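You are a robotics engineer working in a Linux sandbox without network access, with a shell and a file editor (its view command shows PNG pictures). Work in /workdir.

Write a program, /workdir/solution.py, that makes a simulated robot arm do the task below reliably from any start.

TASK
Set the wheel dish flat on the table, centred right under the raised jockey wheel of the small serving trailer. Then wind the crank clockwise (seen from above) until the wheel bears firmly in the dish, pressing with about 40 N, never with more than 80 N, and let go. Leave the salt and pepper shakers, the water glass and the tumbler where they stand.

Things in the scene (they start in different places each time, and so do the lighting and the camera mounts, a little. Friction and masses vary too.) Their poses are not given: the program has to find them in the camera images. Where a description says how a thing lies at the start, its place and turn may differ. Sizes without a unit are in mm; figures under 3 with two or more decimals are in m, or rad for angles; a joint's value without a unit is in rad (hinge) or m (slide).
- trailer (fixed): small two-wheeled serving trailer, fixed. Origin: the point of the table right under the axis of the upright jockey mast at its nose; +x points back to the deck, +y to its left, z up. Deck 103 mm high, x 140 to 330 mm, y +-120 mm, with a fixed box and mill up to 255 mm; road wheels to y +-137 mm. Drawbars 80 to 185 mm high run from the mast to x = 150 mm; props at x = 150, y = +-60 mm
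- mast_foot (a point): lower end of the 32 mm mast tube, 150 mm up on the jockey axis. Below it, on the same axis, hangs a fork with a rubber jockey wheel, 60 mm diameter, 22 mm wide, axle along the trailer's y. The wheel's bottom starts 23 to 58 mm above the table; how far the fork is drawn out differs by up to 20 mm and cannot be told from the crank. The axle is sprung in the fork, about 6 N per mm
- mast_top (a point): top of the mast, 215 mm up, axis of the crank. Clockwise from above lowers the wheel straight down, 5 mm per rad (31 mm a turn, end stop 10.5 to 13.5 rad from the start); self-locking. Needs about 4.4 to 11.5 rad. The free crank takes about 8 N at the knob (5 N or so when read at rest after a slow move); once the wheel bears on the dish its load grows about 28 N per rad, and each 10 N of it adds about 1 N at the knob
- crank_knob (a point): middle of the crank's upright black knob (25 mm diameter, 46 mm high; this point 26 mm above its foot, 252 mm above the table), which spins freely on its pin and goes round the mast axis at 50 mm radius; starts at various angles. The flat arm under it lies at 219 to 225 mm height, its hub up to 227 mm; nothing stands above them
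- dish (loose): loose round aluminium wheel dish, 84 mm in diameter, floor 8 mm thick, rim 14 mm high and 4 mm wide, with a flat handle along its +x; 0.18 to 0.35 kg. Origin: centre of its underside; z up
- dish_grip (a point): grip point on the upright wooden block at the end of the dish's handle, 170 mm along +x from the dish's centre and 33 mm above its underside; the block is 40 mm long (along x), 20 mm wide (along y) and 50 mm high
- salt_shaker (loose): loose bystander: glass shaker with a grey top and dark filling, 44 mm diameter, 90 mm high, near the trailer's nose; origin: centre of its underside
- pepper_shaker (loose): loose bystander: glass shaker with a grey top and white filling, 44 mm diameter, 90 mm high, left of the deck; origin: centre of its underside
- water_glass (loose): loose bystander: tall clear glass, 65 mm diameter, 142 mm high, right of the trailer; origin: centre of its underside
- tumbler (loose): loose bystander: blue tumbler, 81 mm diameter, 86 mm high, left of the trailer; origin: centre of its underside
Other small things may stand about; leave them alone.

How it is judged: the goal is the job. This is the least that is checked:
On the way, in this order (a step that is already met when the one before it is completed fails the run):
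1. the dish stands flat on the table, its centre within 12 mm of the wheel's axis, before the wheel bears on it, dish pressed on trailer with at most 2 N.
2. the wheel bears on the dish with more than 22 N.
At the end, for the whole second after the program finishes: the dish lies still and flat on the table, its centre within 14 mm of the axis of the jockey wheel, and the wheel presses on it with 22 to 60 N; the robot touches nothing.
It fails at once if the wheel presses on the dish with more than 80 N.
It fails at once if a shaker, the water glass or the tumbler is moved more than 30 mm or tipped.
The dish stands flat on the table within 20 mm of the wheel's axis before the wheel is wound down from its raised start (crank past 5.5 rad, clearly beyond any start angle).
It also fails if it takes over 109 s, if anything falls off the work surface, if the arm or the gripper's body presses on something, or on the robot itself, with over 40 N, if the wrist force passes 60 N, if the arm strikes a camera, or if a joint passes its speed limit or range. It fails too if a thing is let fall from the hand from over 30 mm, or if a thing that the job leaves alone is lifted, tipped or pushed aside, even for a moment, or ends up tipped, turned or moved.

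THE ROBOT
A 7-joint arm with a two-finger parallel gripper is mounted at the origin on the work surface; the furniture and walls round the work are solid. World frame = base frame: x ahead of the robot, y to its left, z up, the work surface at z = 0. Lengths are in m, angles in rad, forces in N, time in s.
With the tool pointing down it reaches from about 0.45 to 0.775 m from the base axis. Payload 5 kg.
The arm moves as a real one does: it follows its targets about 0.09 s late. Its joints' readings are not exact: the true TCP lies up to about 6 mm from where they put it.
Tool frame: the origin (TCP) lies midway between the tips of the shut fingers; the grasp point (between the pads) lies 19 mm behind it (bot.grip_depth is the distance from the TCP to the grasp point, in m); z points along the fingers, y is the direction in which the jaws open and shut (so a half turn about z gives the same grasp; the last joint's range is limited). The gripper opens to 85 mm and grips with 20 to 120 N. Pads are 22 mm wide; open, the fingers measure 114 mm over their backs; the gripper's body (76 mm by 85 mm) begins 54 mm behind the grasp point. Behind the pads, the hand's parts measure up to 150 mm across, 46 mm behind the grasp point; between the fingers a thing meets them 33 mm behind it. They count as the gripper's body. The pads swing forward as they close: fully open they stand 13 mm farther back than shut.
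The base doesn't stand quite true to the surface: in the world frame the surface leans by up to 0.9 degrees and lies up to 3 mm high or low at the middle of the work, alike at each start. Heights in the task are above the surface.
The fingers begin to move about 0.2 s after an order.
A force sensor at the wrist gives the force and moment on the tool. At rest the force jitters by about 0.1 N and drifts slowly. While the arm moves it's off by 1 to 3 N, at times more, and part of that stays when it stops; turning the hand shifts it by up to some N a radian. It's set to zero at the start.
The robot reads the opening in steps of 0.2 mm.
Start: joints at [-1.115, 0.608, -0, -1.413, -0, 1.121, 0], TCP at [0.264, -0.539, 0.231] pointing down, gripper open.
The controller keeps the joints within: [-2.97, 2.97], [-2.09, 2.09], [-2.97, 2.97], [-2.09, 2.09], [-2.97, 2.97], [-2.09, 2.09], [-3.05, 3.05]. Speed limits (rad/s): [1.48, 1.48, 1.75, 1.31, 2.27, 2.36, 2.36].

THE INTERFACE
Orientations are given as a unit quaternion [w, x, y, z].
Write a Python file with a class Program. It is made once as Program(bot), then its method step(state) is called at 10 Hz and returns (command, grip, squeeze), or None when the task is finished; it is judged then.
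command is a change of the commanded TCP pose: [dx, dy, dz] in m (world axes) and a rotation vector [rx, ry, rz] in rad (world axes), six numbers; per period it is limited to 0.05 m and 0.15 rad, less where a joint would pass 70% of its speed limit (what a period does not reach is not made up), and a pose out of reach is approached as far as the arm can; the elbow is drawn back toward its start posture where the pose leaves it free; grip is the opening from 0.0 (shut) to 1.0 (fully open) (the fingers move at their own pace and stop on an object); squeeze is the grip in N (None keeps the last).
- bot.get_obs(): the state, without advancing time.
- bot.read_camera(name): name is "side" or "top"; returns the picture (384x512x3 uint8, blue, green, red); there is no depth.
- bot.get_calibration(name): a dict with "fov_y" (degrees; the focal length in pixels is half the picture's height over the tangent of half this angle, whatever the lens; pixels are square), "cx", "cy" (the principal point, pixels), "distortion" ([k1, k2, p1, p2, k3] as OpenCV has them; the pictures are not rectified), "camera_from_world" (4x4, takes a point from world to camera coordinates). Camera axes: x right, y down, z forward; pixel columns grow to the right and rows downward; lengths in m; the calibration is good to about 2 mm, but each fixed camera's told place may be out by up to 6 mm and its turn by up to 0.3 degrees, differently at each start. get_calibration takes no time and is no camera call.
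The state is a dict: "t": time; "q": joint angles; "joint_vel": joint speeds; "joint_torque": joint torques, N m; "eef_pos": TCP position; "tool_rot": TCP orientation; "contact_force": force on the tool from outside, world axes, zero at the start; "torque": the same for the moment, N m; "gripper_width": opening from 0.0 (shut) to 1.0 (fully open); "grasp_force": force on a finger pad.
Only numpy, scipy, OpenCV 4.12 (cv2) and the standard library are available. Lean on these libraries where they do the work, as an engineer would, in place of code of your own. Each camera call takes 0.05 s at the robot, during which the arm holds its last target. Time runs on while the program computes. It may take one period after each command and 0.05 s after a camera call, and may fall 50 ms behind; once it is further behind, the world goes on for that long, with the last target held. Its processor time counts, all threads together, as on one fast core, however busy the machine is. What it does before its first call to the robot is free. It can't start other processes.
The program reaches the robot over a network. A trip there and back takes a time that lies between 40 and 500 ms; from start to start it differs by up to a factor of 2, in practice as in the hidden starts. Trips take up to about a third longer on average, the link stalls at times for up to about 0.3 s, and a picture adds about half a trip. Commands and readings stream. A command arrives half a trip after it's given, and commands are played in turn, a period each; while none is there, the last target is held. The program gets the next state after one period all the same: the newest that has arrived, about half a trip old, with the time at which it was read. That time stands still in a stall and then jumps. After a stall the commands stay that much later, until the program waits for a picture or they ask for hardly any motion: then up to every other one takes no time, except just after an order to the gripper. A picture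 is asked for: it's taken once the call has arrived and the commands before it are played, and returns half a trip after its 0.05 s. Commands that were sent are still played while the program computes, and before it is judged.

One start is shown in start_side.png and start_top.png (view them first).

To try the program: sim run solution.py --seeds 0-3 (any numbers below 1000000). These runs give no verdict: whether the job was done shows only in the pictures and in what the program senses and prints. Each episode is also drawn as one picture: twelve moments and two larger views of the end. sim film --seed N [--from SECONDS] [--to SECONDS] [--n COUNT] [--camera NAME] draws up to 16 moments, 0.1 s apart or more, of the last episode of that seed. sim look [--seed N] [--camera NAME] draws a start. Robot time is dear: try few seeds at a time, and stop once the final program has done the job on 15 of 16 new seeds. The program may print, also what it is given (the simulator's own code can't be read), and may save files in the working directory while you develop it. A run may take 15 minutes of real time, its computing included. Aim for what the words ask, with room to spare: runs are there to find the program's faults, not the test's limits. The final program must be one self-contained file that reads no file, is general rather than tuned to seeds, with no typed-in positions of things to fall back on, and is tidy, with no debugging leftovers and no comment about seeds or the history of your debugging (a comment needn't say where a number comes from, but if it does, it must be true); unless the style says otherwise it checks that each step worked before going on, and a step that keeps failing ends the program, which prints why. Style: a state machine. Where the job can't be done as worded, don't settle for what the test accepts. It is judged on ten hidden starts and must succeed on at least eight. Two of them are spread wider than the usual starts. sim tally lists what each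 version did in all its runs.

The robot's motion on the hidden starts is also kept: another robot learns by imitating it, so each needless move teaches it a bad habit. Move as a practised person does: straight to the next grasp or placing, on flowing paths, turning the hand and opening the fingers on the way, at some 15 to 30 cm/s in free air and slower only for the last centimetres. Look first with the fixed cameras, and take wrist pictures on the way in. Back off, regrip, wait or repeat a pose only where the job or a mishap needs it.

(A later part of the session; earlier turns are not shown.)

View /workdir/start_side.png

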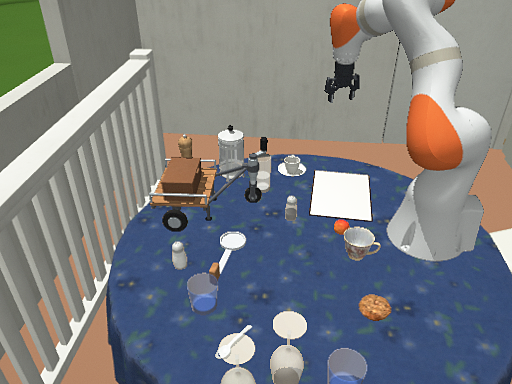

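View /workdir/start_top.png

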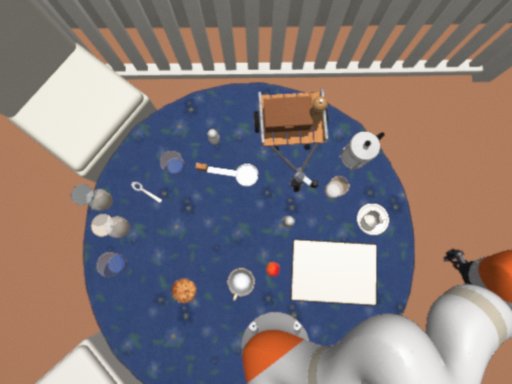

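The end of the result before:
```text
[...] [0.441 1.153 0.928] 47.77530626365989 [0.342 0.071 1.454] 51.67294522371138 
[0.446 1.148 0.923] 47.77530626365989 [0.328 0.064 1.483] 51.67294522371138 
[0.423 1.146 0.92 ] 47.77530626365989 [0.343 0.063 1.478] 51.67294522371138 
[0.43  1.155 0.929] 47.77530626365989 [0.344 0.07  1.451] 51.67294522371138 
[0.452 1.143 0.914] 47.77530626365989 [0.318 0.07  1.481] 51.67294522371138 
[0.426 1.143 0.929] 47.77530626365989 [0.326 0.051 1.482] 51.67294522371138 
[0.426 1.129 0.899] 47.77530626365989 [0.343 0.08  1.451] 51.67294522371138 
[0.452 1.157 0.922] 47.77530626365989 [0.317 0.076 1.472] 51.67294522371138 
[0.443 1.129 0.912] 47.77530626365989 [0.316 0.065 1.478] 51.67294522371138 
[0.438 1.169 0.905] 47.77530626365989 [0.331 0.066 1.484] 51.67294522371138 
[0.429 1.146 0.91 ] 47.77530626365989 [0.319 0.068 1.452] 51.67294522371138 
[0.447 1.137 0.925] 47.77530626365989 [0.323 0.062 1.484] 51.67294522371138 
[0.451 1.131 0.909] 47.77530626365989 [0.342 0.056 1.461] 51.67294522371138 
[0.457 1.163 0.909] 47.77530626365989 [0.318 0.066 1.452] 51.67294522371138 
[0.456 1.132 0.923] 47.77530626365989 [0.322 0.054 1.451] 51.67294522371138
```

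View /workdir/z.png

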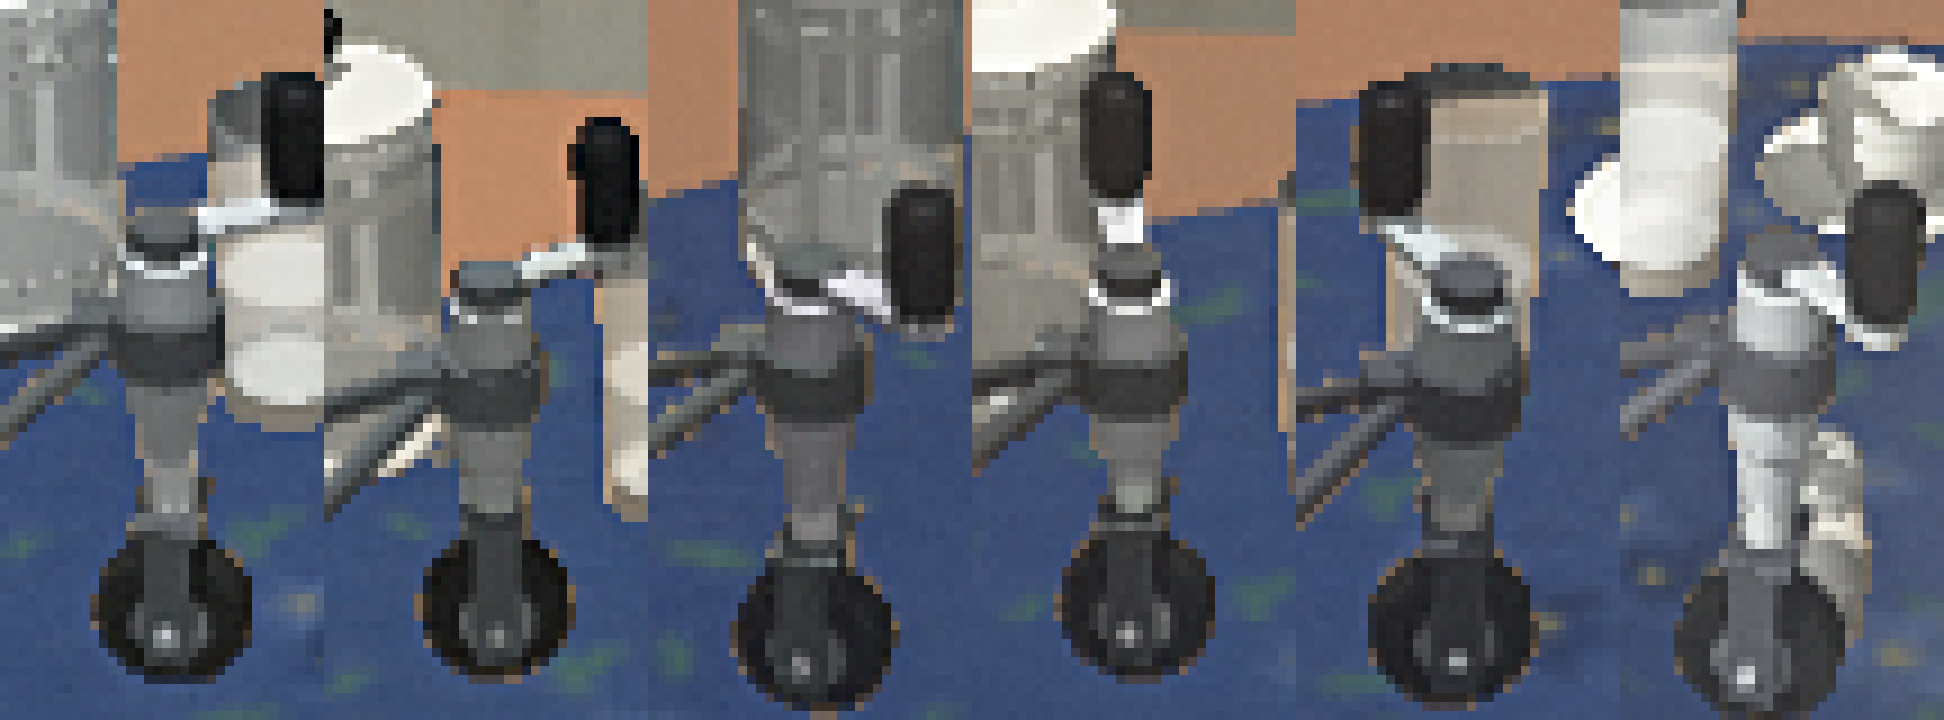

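```bash
cd /workdir; cat > v0.py <<'E'
import pickle,cv2,numpy as np,time
class Camera:
    def __init__(s,cal):
        f=192/np.tan(np.radians(cal['fov_y'])/2)
        s.K=np.array([[f,0,cal['cx']],[0,f,cal['cy']],[0,0,1]]); s.k=cal['distortion']; T=cal['camera_from_world']
        s.R=T[:3,:3]; s.t=T[:3,3]; s.f=f; s.pos=-s.R.T@s.t
    def project(s,P):
        c=P@s.R.T+s.t; u=c[...,:2]/c[...,2:]; r=(u*u).sum(-1,keepdims=True)
        return u*(1+s.k[0]*r)*s.f+s.K[:2,2]
def samp(img,uv):
    uv=uv.astype(np.float32); return cv2.remap(img,uv[...,0],uv[...,1],cv2.INTER_LINEAR)
def place(P,x,y,a):
    c,s=np.cos(a),np.sin(a); return P@np.array([[c,s,0],[-s,c,0],[0,0,1]])+[x,y,0]
D=[pickle.load(open(f'data/s{i}.pkl','rb')) for i in range(16)]
if __name__=='__main__':
    T=[]
    for d in D[:12]:
        X,Y=np.meshgrid(np.arange(1.05,.25,-.002),np.arange(.5,-.4,-.002),indexing='ij')
        im=samp(d['top'],Camera(d['top_cal']).project(np.dstack([X,Y,0*X]))).astype(np.float32)
        b,g,r=cv2.split(im)
        T.append(np.clip(128+200*(b-r)/(b+r+1),0,255).astype(np.uint8))
    cv2.imwrite('z.png',np.vstack([np.hstack(T[i*4:i*4+4]) for i in range(3)]))
E
python3 v0.py
```

View /workdir/z.png

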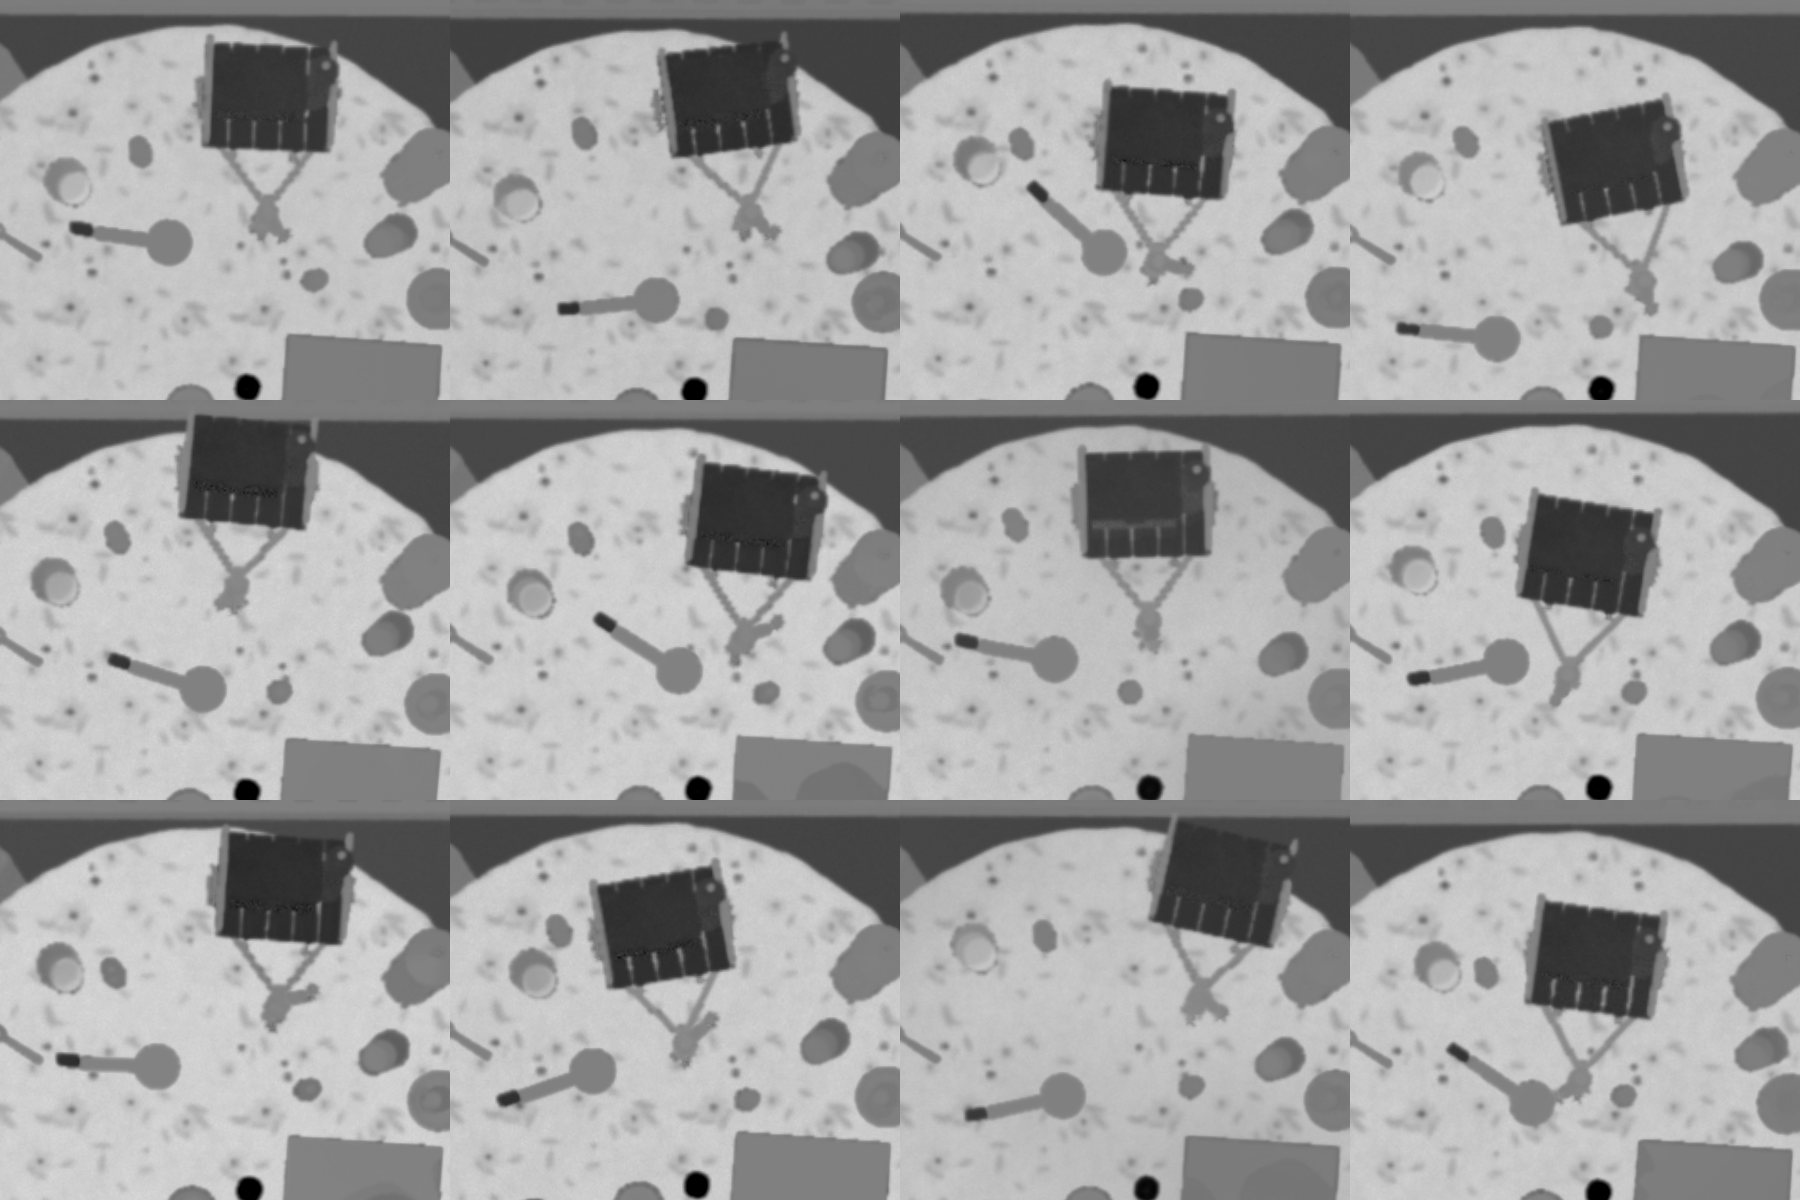

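```bash
cd /workdir; cat > v1.py <<'E'
from v0 import *
from scipy.optimize import minimize
def maps(img):
    b,g,r=cv2.split(img.astype(np.float32)); t=(b-r)/(b+r+1)
    return dict(cloth=np.clip(t/.2,0,1),wood=np.clip(-t/.25,0,1),grey=np.clip(1-abs(t)/.25,0,1))
def seg(a,b,n): return np.linspace(a,b,n)
def trailer_pts():
    L=[]
    L+=[('wood',p) for x in (.148,.23,.31) for p in seg([x,-.1,.103],[x,.1,.103],6)]
    L+=[('cloth',p) for p in seg([.128,-.04,.103],[.128,.04,.103],4)]
    for s in (1,-1):
        L+=[('cloth',p) for p in seg([.128,s*.105,.103],[.128,s*.125,.103],2)]
        L+=[('cloth',p) for p in seg([.15,s*.145,.103],[.18,s*.145,.103],3)]
        L+=[('grey',p) for p in seg([.15,s*.118,.13],[.32,s*.118,.13],5)]
        L+=[('grey',p) for p in seg([0,0,.185],[.12,s*.07,.1],7)]
    return L
def score(cam,M,L,p):
    P=place(np.array([l[1] for l in L]),*p); uv=cam.project(P)[None]; k=np.array([l[0] for l in L])
    return sum(samp(M[c],uv)[0][k==c].sum() for c in M)/len(L)
R=[]
for d in D:
    cam=Camera(d['top_cal']); M=maps(d['top']); L=trailer_pts()
    P=np.array([l[1] for l in L]); k=np.array([l[0] for l in L])
    X,Y=np.meshgrid(np.arange(.4,.75,.006),np.arange(-.2,.15,.006),indexing='ij'); G=np.stack([X.ravel(),Y.ravel(),0*X.ravel()],1)
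    best=(0,)
    for a in np.arange(-.5,.5,.05):
        uv=cam.project(G[:,None]+place(P,0,0,a)); s=sum(samp(M[c],uv[:,k==c]).sum(1) for c in M)/len(L)
        i=s.argmax(); best=max(best,(s[i],G[i,0],G[i,1],a))
    p=np.array(best[1:]); r=minimize(lambda p:-score(cam,M,L,p),p,method='Nelder-Mead',options=dict(initial_simplex=np.vstack([p,p+np.diag([.004,.004,.03])])))
    print(r.x.round(3),r.fun); R.append(r.x)
np.save('coarse.npy',R)
def avg(c,P):
    return np.mean([samp(d[c],Camera(d[c+'_cal']).project(place(P,*p))) for d,p in zip(D,R)],0).astype(np.uint8)
X,Y=np.meshgrid(np.arange(.4,-.1,-.0005),np.arange(.2,-.2,-.0005),indexing='ij')
a=avg('top',np.dstack([X,Y,0*X+.103]))
Z,X=np.meshgrid(np.arange(.35,-.15,-.0005),np.arange(.4,-.1,-.0005),indexing='ij')
b=avg('side',np.dstack([X,0*X,Z]))
cv2.imwrite('z.png',np.hstack([a,b]))
E
python3 v1.py
```

View /workdir/z.png

```text
[ 0.59  -0.017 -0.052] -0.8898671269416809
[ 0.59  -0.078  0.139] -0.8794741034507751
[ 0.504 -0.002 -0.089] -0.8989276885986328
[ 0.47  -0.067  0.203] -0.8790661692619324
[ 0.639  0.032 -0.093] -0.8848176598548889
[ 0.544 -0.068 -0.119] -0.9251582026481628
[0.573 0.009 0.018] -0.901570200920105
[ 0.484  0.068 -0.166] -0.9041061997413635
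[ 0.606 -0.04  -0.068] -0.9196311235427856
[0.535 0.035 0.164] -0.894591212272644
[ 0.621 -0.079 -0.221] -0.8939034342765808
[ 0.473  0.044 -0.133] -0.8800613284111023
[ 0.608 -0.011 -0.285] -0.8865782618522644
[ 0.591 -0.06  -0.231] -0.8797173500061035
[0.574 0.009 0.138] -0.9009955525398254
[ 0.569 -0.018 -0.32 ] -0.9326081275939941
```

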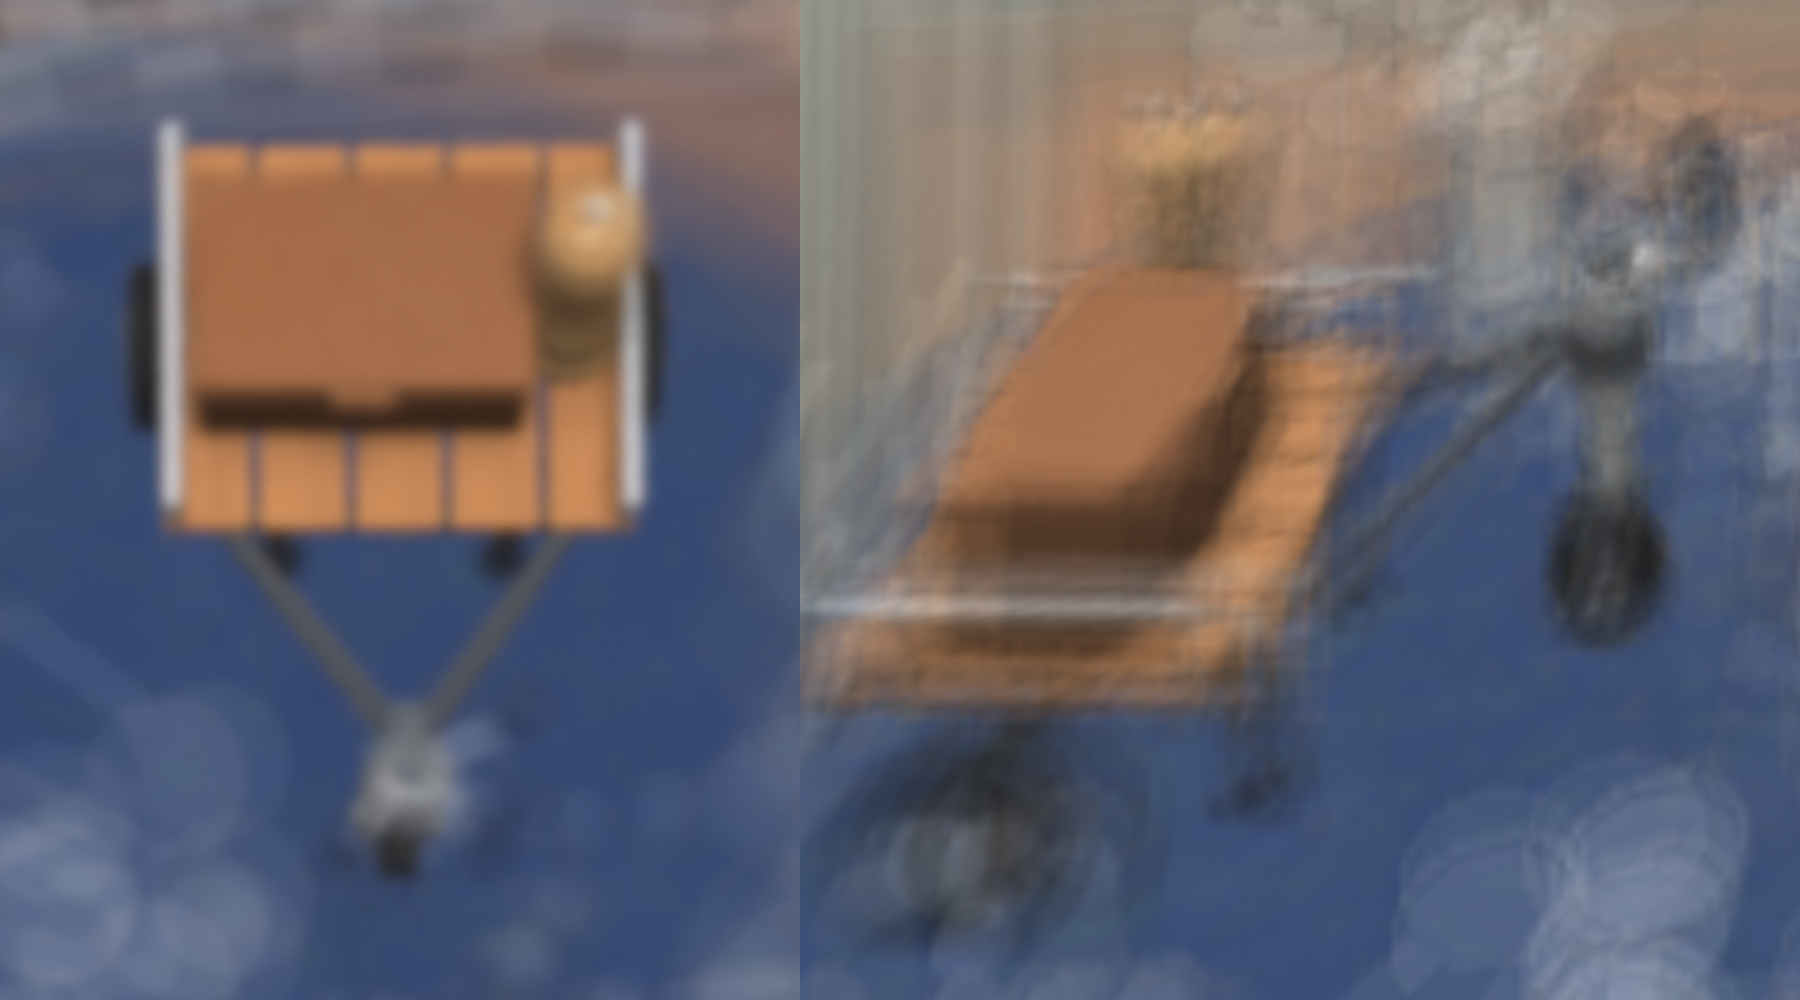

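```bash
cd /workdir; cat > v2.py <<'E'
from v0 import *
from scipy.optimize import least_squares
def rod(a,b,r,n=16):
    a,b=np.array(a,float),np.array(b,float); d=(b-a)/np.linalg.norm(b-a)
    u=np.cross(d,[0,0,1] if abs(d[2])<.9 else [1,0,0]); u/=np.linalg.norm(u); v=np.cross(d,u)
    t=np.linspace(0,2*np.pi,n,endpoint=False)[:,None]; ring=r*(np.cos(t)*u+np.sin(t)*v)
    return np.vstack([a+ring,b+ring])
def post(x,y,z0,z1,r,n=16): return rod([x,y,z0],[x,y,z1],r,n)
def box(x,y,z): return np.array([[i,j,k] for i in x for j in y for k in z],float)
G0=dict(dz0=.095,ry=.116,rz=.13,rr=.004,bx0=.015,by0=.005,bz0=.182,by1=.09,bz1=.08,br=.006,cr=.021,cz0=.17,cz1=.192,hr=.013,
 wx=.25,wr=.04,wy=.117,fr=.011,fz=.005,kr=.0125,kz0=.228,kz1=.27,aw=.008,jr=.03,jw=.011,ir=.011,hw=.011,hz=.006,hz0=0.001,bxa=.195,bxb=.3,bya=-.06,byb=.10,bz=.17,Z0=.008,Z1=.058,dr=.042,lx=0,ly=0)
def parts(g):
    L=[('t',box((.14,.33),(-.12,.12),(g['dz0'],.103))),('t',box((g['bxa'],g['bxb']),(g['bya'],g['byb']),(.103,g['bz'])))]
    for s in (1,-1):
        L+=[('t',rod([.145,s*g['ry'],g['rz']],[.325,s*g['ry'],g['rz']],g['rr'],8)),
            ('t',rod([g['bx0'],s*g['by0'],g['bz0']],[.15,s*g['by1'],g['bz1']],g['br'],8)),
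            ('t',rod([g['wx'],s*g['wy'],g['wr']],[g['wx'],s*.137,g['wr']],g['wr'],24)),
            ('t',post(.15,s*.06,0,g['fz'],g['fr']))]
    L+=[('t',post(0,0,.15,.215,.016)),('t',post(0,0,g['cz0'],g['cz1'],g['cr'])),('t',post(0,0,.215,.227,g['hr'])),('t',post(0,0,.125,.15,g['ir']))]
    L+=[('w',rod([0,-g['jw'],.03],[0,g['jw'],.03],g['jr'],32)),('c',box((.012,.055),(-g['aw'],g['aw']),(.219,.225))),('c',post(.05,0,g['kz0'],g['kz1'],g['kr']))]
    L+=[('d',post(0,0,0,.014,g['dr'],32)),('d',box((.042,.16),(-g['hw'],g['hw']),(g['hz0'],g['hz']))),('d',box((.15,.19),(-.01,.01),(g['Z0'],g['Z1'])))]
    return L
def world(L,p,g):
    V=np.vstack([v for _,v in L]); k=np.concatenate([[c]*len(v) for c,v in L])
    V[k=='w',2]+=p[3]; V[k=='c']=place(V[k=='c'],0,0,p[4]-p[2])
    V[k!='d']=place(V[k!='d'],*p[:3]); V[k=='d']=place(V[k=='d'],*p[5:8])
    V=V+np.stack([-g['lx']*V[:,2],-g['ly']*V[:,2],g['lx']*(V[:,0]-.55)+g['ly']*V[:,1]],1)
    return V
def contour(L,V,cam,sh):
    uv=cam.project(V)+sh; o=np.cumsum([0]+[len(v) for _,v in L]); H=[];out=[]
    dep=[np.linalg.norm(V[a:b].mean(0)-cam.pos) for a,b in zip(o,o[1:])]
    for a,b in zip(o,o[1:]): H.append(a+cv2.convexHull(uv[a:b].astype(np.float32),returnPoints=False).ravel())
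    for m,h in enumerate(H):
        j=np.roll(h,-1); e=uv[j]-uv[h]; l=np.linalg.norm(e,axis=1); c=np.r_[0,np.cumsum(l)]
        s=np.arange(.5,c[-1],1.0); q=np.searchsorted(c,s)-1; t=(s-c[q])/l[q]; n=np.stack([e[q,1],-e[q,0]],1)/l[q,None]
        P=uv[h[q]]+t[:,None]*e[q]; ok=np.ones(len(P),bool)
        for m2,h2 in enumerate(H):
            if m2!=m and dep[m2]<dep[m]:
                e2=uv[np.roll(h2,-1)]-uv[h2]; n2=np.stack([e2[:,1],-e2[:,0]],1); n2/=np.linalg.norm(n2,axis=1)[:,None]+1e-9
                ok&=(P@n2.T-(n2*uv[h2]).sum(1)).max(1)>1
        out.append(np.c_[h[q],j[q],t,n,P,np.full(len(P),m)][ok])
    return np.vstack(out)
def grad(img,P,n,s):
    a=samp(img,P[:,None]+n[:,None]*(s[:,None]+.5)); b=samp(img,P[:,None]+n[:,None]*(s[:,None]-.5))
    return np.linalg.norm(a-b,axis=2)
def match(img,C,w):
    s=np.arange(-3,3.01,.125); g=grad(img,C[:,5:7],C[:,3:5],s)
    pk=np.zeros_like(g,bool); pk[:,1:-1]=(g[:,1:-1]>=g[:,:-2])&(g[:,1:-1]>g[:,2:])
    sc=pk*np.sqrt(g)*np.exp(-.5*(s/w)**2); i=sc.argmax(1); r=np.arange(len(i))
    W=np.clip((g[r,i]-.04)/.12,0,1)*(sc[r,i]>0)*(abs(s[i])<2*w)
    return C[:,5:7]+C[:,3:5]*s[i][:,None],W
def prep(img,c):
    f=np.sqrt(img.astype(np.float32)/255+.02) if 0 else img.astype(np.float32)/160
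    return cv2.GaussianBlur(f,(0,0),.7 if c=='side' else .3)
def resid(V,cam,sh,C,T,W):
    i,j,t=C[:,0].astype(int),C[:,1].astype(int),C[:,2:3]
    return ((cam.project(V[i]*(1-t)+V[j]*t)+sh-T)*C[:,3:5]).sum(1)*W
CS=('side','top')
def fit(d,p,g,ws=(1.5,1,.8)):
    L=parts(g); cams=[Camera(d[c+'_cal']) for c in CS]; I=[prep(d[c],c) for c in CS]
    for w in ws:
        V=world(L,p,g); M=[]
        for k in range(2):
            C=contour(L,V,cams[k],p[8+2*k:10+2*k]); M.append((C,)+match(I[k],C,w))
        def f(p):
            V=world(L,p,g); return np.concatenate([resid(V,cams[k],p[8+2*k:10+2*k],*M[k]) for k in range(2)]+[p[8:]*.2])
        r=least_squares(f,p,loss='cauchy',f_scale=.4,x_scale='jac',max_nfev=10); p=r.x
    return p,M,cams
def init(d,p0,g):
    L=parts(g); cams=[Camera(d[c+'_cal']) for c in CS]; I=[prep(d[c],c) for c in CS]
    p=np.r_[p0,.04,np.pi,0,0,0,0,0,0,0]
    im=d['top'].astype(np.float32); wh=np.clip((im.min(2)-120)/60,0,1); b,_,r=cv2.split(im); t=(b-r)/(b+r+1); cl=np.clip(t/.2,0,1); wo=np.clip(-t/.25,0,1)
    X,Y=np.meshgrid(np.arange(.3,.75,.005),np.arange(-.05,.3,.005),indexing='ij'); G=np.stack([X.ravel(),Y.ravel(),0*X.ravel()],1)
    a=np.linspace(0,6.28,12,endpoint=False); ring=np.c_[np.cos(a),np.sin(a),0*a]
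    s=samp(wh,cams[1].project(G[:,None]+ring*.033)).mean(1)+samp(cl,cams[1].project(G[:,None]+ring*.052)).mean(1); c=G[s.argmax()]
    A=np.arange(0,6.28,.02); s=[samp(wo,cams[1].project(place(np.array([[[.16,0,.05],[.18,0,.05]]]),c[0],c[1],a))).sum()+samp(wh,cams[1].project(place(np.array([[[.08,0,0],[.12,0,0]]]),c[0],c[1],a))).sum() for a in A]
    p[5:8]=c[0],c[1],A[np.argmax(s)]
    def sc(p,k,m,off=0):
        C=contour(L,world(L,p,g),cams[k],p[8+2*k:10+2*k]); C=C[np.isin(C[:,7],m)]
        return C,lambda o:np.sqrt(grad(I[k],C[:,5:7]+o,C[:,3:5],np.zeros(1))).mean()
    C,f=sc(p,0,list(range(14))+[17,18]); S=[(x,y) for x in np.arange(-6,6.1,.5) for y in np.arange(-6,6.1,.5)]; p[8:10]=max(S,key=lambda o:f(np.array(o)))
    def dk(i,m,vals):
        def s(v):
            q=p.copy(); q[i]=v; V=world(L,q,g); o=np.cumsum([0]+[len(v) for _,v in L]); P=V[o[m]:o[m+1]]; c=P.mean(0)
            return sum(samp(I[k].max(2),(cams[k].project(c+(P-c)*.7)+p[8+2*k:10+2*k])[None]).mean()*w for k,w in((0,1),(1,.5)))
        p[i]=min(vals,key=s)
    dk(3,14,np.arange(.015,.066,.002)); dk(4,16,np.arange(0,6.28,.05))
    return p
def draw(d,M,k,box,z=5):
    x0,y0,w,h=box; im=cv2.resize(d[CS[k]][y0:y0+h,x0:x0+w],None,fx=z,fy=z,interpolation=cv2.INTER_CUBIC)
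    for c,W in zip(M[k][0],M[k][2]): cv2.circle(im,tuple(((c[5:7]-[x0,y0]+.5)*z).astype(int)),1,(0,255,0) if W>.3 else (0,0,255),-1)
    return im
if __name__=='__main__':
    np.set_printoptions(precision=4,suppress=True,linewidth=170)
    g=dict(G0); P=[init(d,p,g) for d,p in zip(D,np.load('coarse.npy'))]; keys=list(g)
    for it in range(6):
        F=[fit(d,p,g,(1.5,1) if it<3 else (.8,)) for d,p in zip(D,P)]; P=[f[0] for f in F]
        H=0;B=0;x0=np.array([g[k] for k in keys]); Ls=[]
        for i in range(len(keys)):
            g2=dict(g); g2[keys[i]]+=1e-5; Ls.append((parts(g2),g2))
        L=parts(g); rs=[]
        for p,M,cams in F:
            def f(p,L,g):
                V=world(L,p,g); return np.concatenate([resid(V,cams[k],p[8+2*k:10+2*k],*M[k]) for k in range(2)]+[p[8:]*.2])
            r=f(p,L,g); w=1/np.sqrt(1+(r/.4)**2); rs.append(np.median(abs(r[r!=0])))
            Jp=np.array([(f(p+1e-5*e,L,g)-r)/1e-5 for e in np.eye(12)]).T*w[:,None]; Jg=np.array([(f(p,*l)-r)/1e-5 for l in Ls]).T*w[:,None]
            Jg-=Jp@np.linalg.lstsq(Jp,Jg,rcond=None)[0]; H=H+Jg.T@Jg; B=B+Jg.T@(r*w)
        x=x0-1.3*np.linalg.solve(H+np.diag([1e2 if k in('lx','ly') else 1e5 for k in keys]),B); g=dict(zip(keys,x)); print(np.mean(rs))
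    print({k:round(float(v),4) for k,v in g.items()}); print(np.array(P)); pickle.dump((g,P),open('geo.pkl','wb'))
    cv2.imwrite('z.png',np.vstack([np.hstack([draw(D[i],F[i][1],0,(130,120,180,180)),draw(D[i],F[i][1],1,(170,70,180,180))]) for i in (1,2)]))
E
time python3 v2.py
```

View /workdir/z.png

```text
0.333809185499082
0.2846598573527749
0.26941127633432393
0.2496968985348198
0.24591384040327485
0.24692347287250152
{'dz0': 0.094, 'ry': 0.1135, 'rz': 0.1279, 'rr': 0.0044, 'bx0': 0.0142, 'by0': 0.0013, 'bz0': 0.1824, 'by1': 0.0896, 'bz1': 0.0819, 'br': 0.0063, 'cr': 0.0211, 'cz0': 0.1694, 'cz1': 0.1883, 'hr': 0.0127, 'wx': 0.2495, 'wr': 0.0403, 'wy': 0.121, 'fr': 0.0119, 'fz': 0.0006, 'kr': 0.0117, 'kz0': 0.2268, 'kz1': 0.2662, 'aw': 0.0077, 'jr': 0.0286, 'jw': 0.0089, 'ir': 0.0114, 'hw': 0.0109, 'hz': 0.0047, 'hz0': 0.0053, 'bxa': 0.1978, 'bxb': 0.3003, 'bya': -0.0624, 'byb': 0.1036, 'bz': 0.1707, 'Z0': 0.0053, 'Z1': 0.0478, 'dr': 0.0421, 'lx': 0.0066, 'ly': -0.009}
[[ 0.5761 -0.032  -0.0485  0.0255  3.5983  0.5535  0.149   1.4362 -1.5541  3.2674 -3.8838 -3.0097]
 [ 0.5945 -0.0846  0.13    0.0452  3.7123  0.4577  0.0822  1.6777  1.7072 -1.3939 -1.776   2.083 ]
 [ 0.4954 -0.0034 -0.0781  0.0358  4.3416  0.5383  0.0946  0.8436 -2.7534  1.1577  0.3272 -1.831 ]
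 [ 0.478  -0.057   0.1926  0.04    3.2948  0.3807  0.2177  1.463   2.9562 -3.1158  2.9517  1.9374]
 [ 0.637   0.0306 -0.0969  0.0303  2.5689  0.472   0.0935  1.2621 -2.065  -0.1681 -0.307   0.0207]
 [ 0.5416 -0.0646 -0.1244  0.0333  4.9958  0.5064  0.0462  1.0116 -0.9963 -1.182   0.8294 -0.4768]
 [ 0.5731  0.0193  0.0161  0.04    3.2248  0.5324  0.2024  1.3851  1.0112 -2.5975  2.7674  0.1384]
 [ 0.4737  0.0727 -0.1651  0.0324  2.7837  0.5184  0.1938  1.7704 -1.8777 -2.3722  1.6075 -2.1142]
 [ 0.6025 -0.0414 -0.0689  0.0432  4.8596  0.5166  0.1844  1.5161  0.8163 -2.8194 -0.4214  0.1543]
 [ 0.5263  0.034   0.1735  0.0447  5.3432  0.5008  0.2146  1.9151 -0.6771  1.8629  0.1378 -1.9333]
 [ 0.6102 -0.0761 -0.218   0.0285  3.8049  0.4513  0.177   1.793  -2.3694  0.1614  0.5889 -1.9192]
 [ 0.4785  0.0475 -0.1302  0.0276  2.3329  0.4536  0.1419  0.977  -2.5514 -2.5604  1.2071  2.4362]
 [ 0.5986 -0.0085 -0.2783  0.0239  2.3378  0.5653  0.1399  1.0359 -2.2006 -2.1074  1.0019 -1.5275]
 [ 0.5813 -0.0603 -0.2273  0.0211  2.3707  0.5616  0.1053  0.8363  0.1267 -1.433  -0.1081 -2.3428]
 [ 0.5791 -0.0062  0.1552  0.036   3.9941  0.4421  0.2708  2.1401  0.1529  0.3354 -3.3535  2.1319]
 [ 0.571  -0.0128 -0.3137  0.0273  3.5445  0.5456  0.0977  1.531   2.7643 -1.6569  1.6818  1.0493]]

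real	1m15.386s
user	1m56.761s
sys	0m3.441s
```

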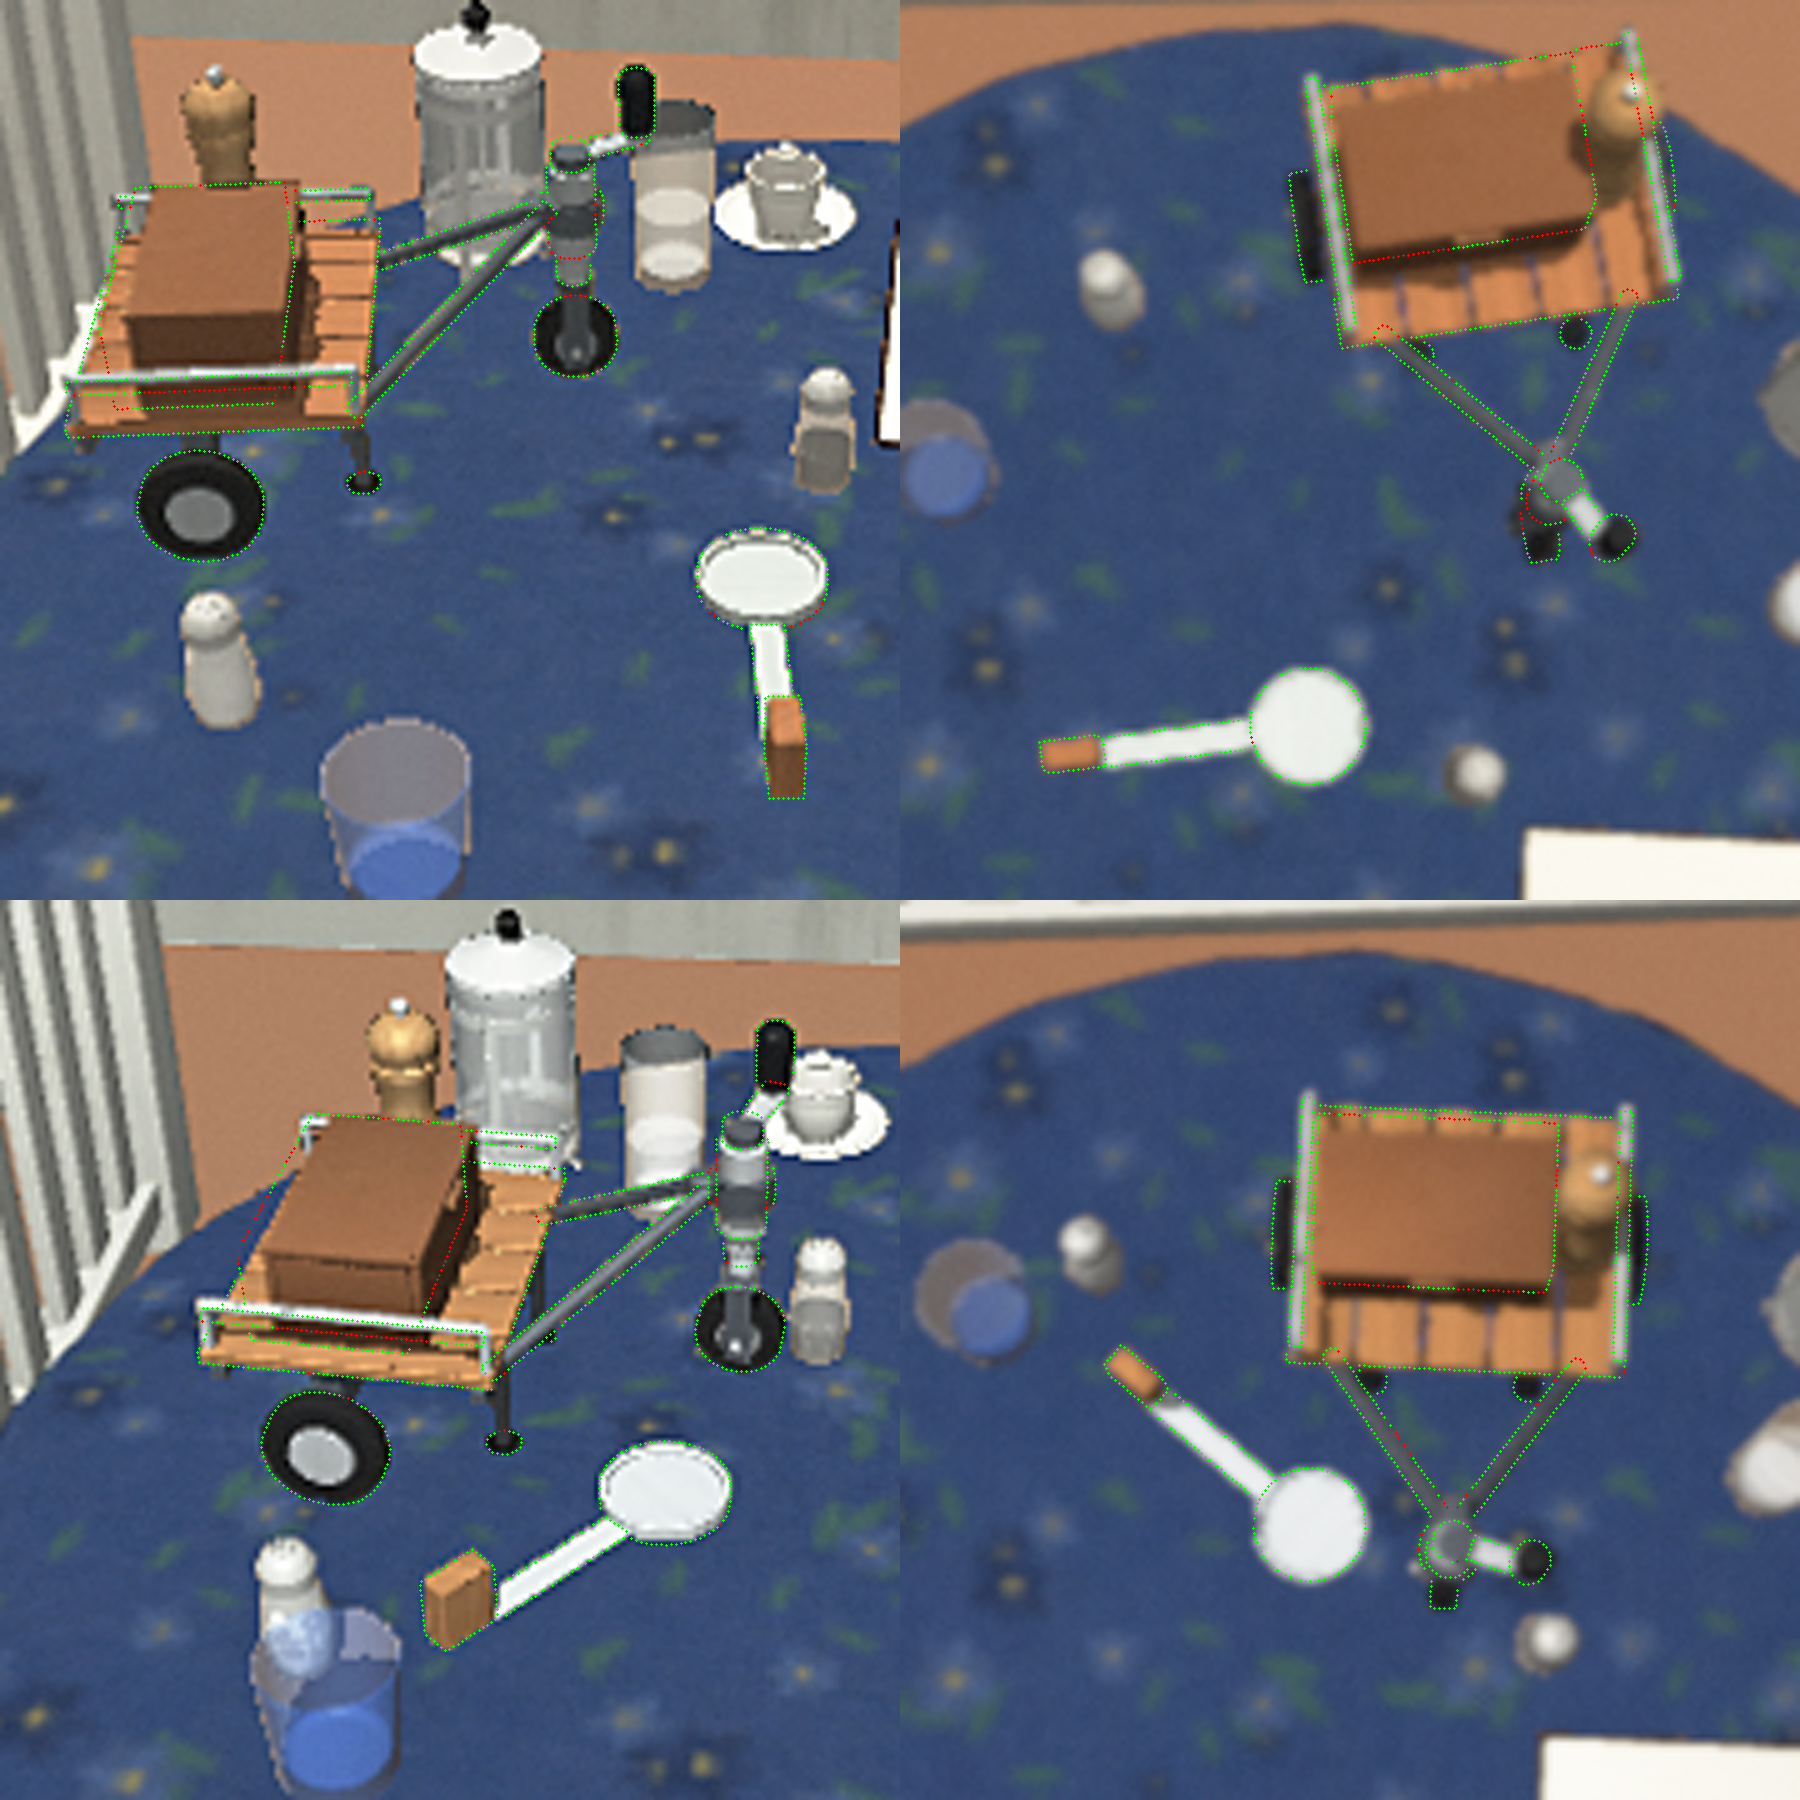

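```bash
cd /workdir; export OMP_NUM_THREADS=1; python3 - <<'E'
s=open('v2.py').read()
s=s.replace("bxa=.195,bxb=.3,bya=-.06,byb=.10,bz=.17,Z0=.008,Z1=.058","bxa=.186,bxb=.286,bya=-.062,byb=.10,bz=.172,Z0=.004,Z1=.05")
s=s.replace("[p[8:]*.2]","[gauge(p)]").replace("CS=('side','top')","CS=('side','top')\ndef gauge(p): return 3*np.array([p[8]+p[11],p[9]*.6+p[10]])")
s=s.replace("r=least_squares(f,p,loss='cauchy',f_scale=.4,x_scale='jac',max_nfev=10); p=r.x","""for _ in range(3):
            r=f(p); w=1/np.sqrt(1+(r/.4)**2); w[-2:]=30; J=np.array([(f(p+1e-5*e)-r)/1e-5 for e in np.eye(12)]).T
            p=p-np.linalg.lstsq(J*w[:,None],r*w,rcond=None)[0]""")
s=s.replace("w=1/np.sqrt(1+(r/.4)**2); rs","w=1/np.sqrt(1+(r/.4)**2); w[-2:]=30; rs").replace("range(6):","range(9):")
s=s.replace("H=H+Jg.T@Jg;","it==8 and print(np.array([g['lx'],g['ly']])-np.linalg.lstsq(Jg[:,-2:],r*w,rcond=None)[0]); H=H+Jg.T@Jg;")
open('v2.py','w').write(s)
E
time python3 v2.py
```

```text
0.3369814372781621
0.2803405091679961
0.26602731266412993
0.25231583963039705
0.24578989415287575
0.2432322141242958
0.24092478138491838
0.2362723391515109
[ 0.0057 -0.0001]
[0.0059 0.0051]
[ 0.0073 -0.0001]
[0.01   0.0017]
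[0.0041 0.0026]
[0.0051 0.0028]
[0.0094 0.0004]
[0.0073 0.0022]
[0.0057 0.005 ]
[0.0035 0.0001]
[0.0056 0.0025]
[0.0061 0.0022]
[0.0049 0.0023]
[0.0052 0.0044]
[0.0071 0.005 ]
[0.0068 0.0033]
0.23357166932622847
{'dz0': 0.0948, 'ry': 0.1134, 'rz': 0.1264, 'rr': 0.0048, 'bx0': 0.0134, 'by0': 0.0006, 'bz0': 0.1841, 'by1': 0.0902, 'bz1': 0.0842, 'br': 0.0062, 'cr': 0.0208, 'cz0': 0.1696, 'cz1': 0.1894, 'hr': 0.012, 'wx': 0.2498, 'wr': 0.0403, 'wy': 0.12, 'fr': 0.0109, 'fz': 0.0049, 'kr': 0.0116, 'kz0': 0.2274, 'kz1': 0.2668, 'aw': 0.0079, 'jr': 0.0285, 'jw': 0.0088, 'ir': 0.0109, 'hw': 0.0109, 'hz': 0.004, 'hz0': 0.0035, 'bxa': 0.1864, 'bxb': 0.287, 'bya': -0.0598, 'byb': 0.1013, 'bz': 0.1758, 'Z0': 0.0034, 'Z1': 0.045, 'dr': 0.042, 'lx': 0.0065, 'ly': 0.0032}
[[ 0.5835 -0.0253 -0.0385  0.029   3.5738  0.5613  0.1564  1.4416  0.7955  3.1166 -1.8695 -0.7956]
 [ 0.5862 -0.07    0.1311  0.0467  3.7659  0.4505  0.0951  1.6705 -0.0005 -3.6557  2.1924  0.0006]
 [ 0.5038 -0.0106 -0.0789  0.0378  4.3171  0.5466  0.0859  0.8468 -0.4823  3.2162 -1.9294  0.4822]
 [ 0.4699 -0.0625  0.1926  0.0424  3.2823  0.3728  0.2119  1.4599  0.1888 -1.826   1.0959 -0.1888]
 [ 0.6395  0.0319 -0.097   0.0325  2.5458  0.4757  0.0929  1.2641 -1.0448  0.388  -0.2332  1.0449]
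 [ 0.5438 -0.0648 -0.1254  0.0355  5.0071  0.5089  0.0443  1.0121 -0.2828 -0.6991  0.4194  0.2828]
 [ 0.5723  0.0106  0.0162  0.0424  3.2548  0.5309  0.193   1.3848  0.1843 -0.1837  0.1105 -0.1843]
 [ 0.4804  0.0695 -0.1643  0.0346  2.7928  0.5251  0.1898  1.7738  0.2116 -0.7311  0.4387 -0.2116]
 [ 0.5999 -0.0297 -0.0686  0.0448  4.8786  0.5146  0.1954  1.5143  0.5801 -4.3929  2.6348 -0.5799]
 [ 0.5316  0.0239  0.1756  0.0483  5.3438  0.5057  0.2038  1.9175  0.4154  4.9115 -2.9463 -0.4155]
 [ 0.6186 -0.0807 -0.2191  0.0304  3.7639  0.4586  0.1726  1.796  -0.2482  1.4449 -0.8665  0.2481]
 [ 0.4785  0.049  -0.1306  0.0293  2.3213  0.4537  0.142   0.9755 -2.5012 -2.1315  1.2787  2.5012]
 [ 0.6048 -0.0076 -0.2784  0.0258  2.3312  0.5715  0.1396  1.0379 -0.1885 -1.5388  0.9231  0.1885]
 [ 0.5847 -0.0555 -0.2267  0.0226  2.359   0.5651  0.109   0.8366  1.3937 -1.872   1.1226 -1.3937]
 [ 0.5733  0.0117  0.1574  0.0368  4.0377  0.439   0.2849  2.1419 -0.5998 -2.6202  1.5709  0.5999]
 [ 0.5643 -0.0161 -0.3142  0.0294  3.5814  0.5391  0.0922  1.5286  0.6224 -0.5137  0.308  -0.6224]]

real	1m17.243s
user	1m13.394s
sys	0m1.776s
```

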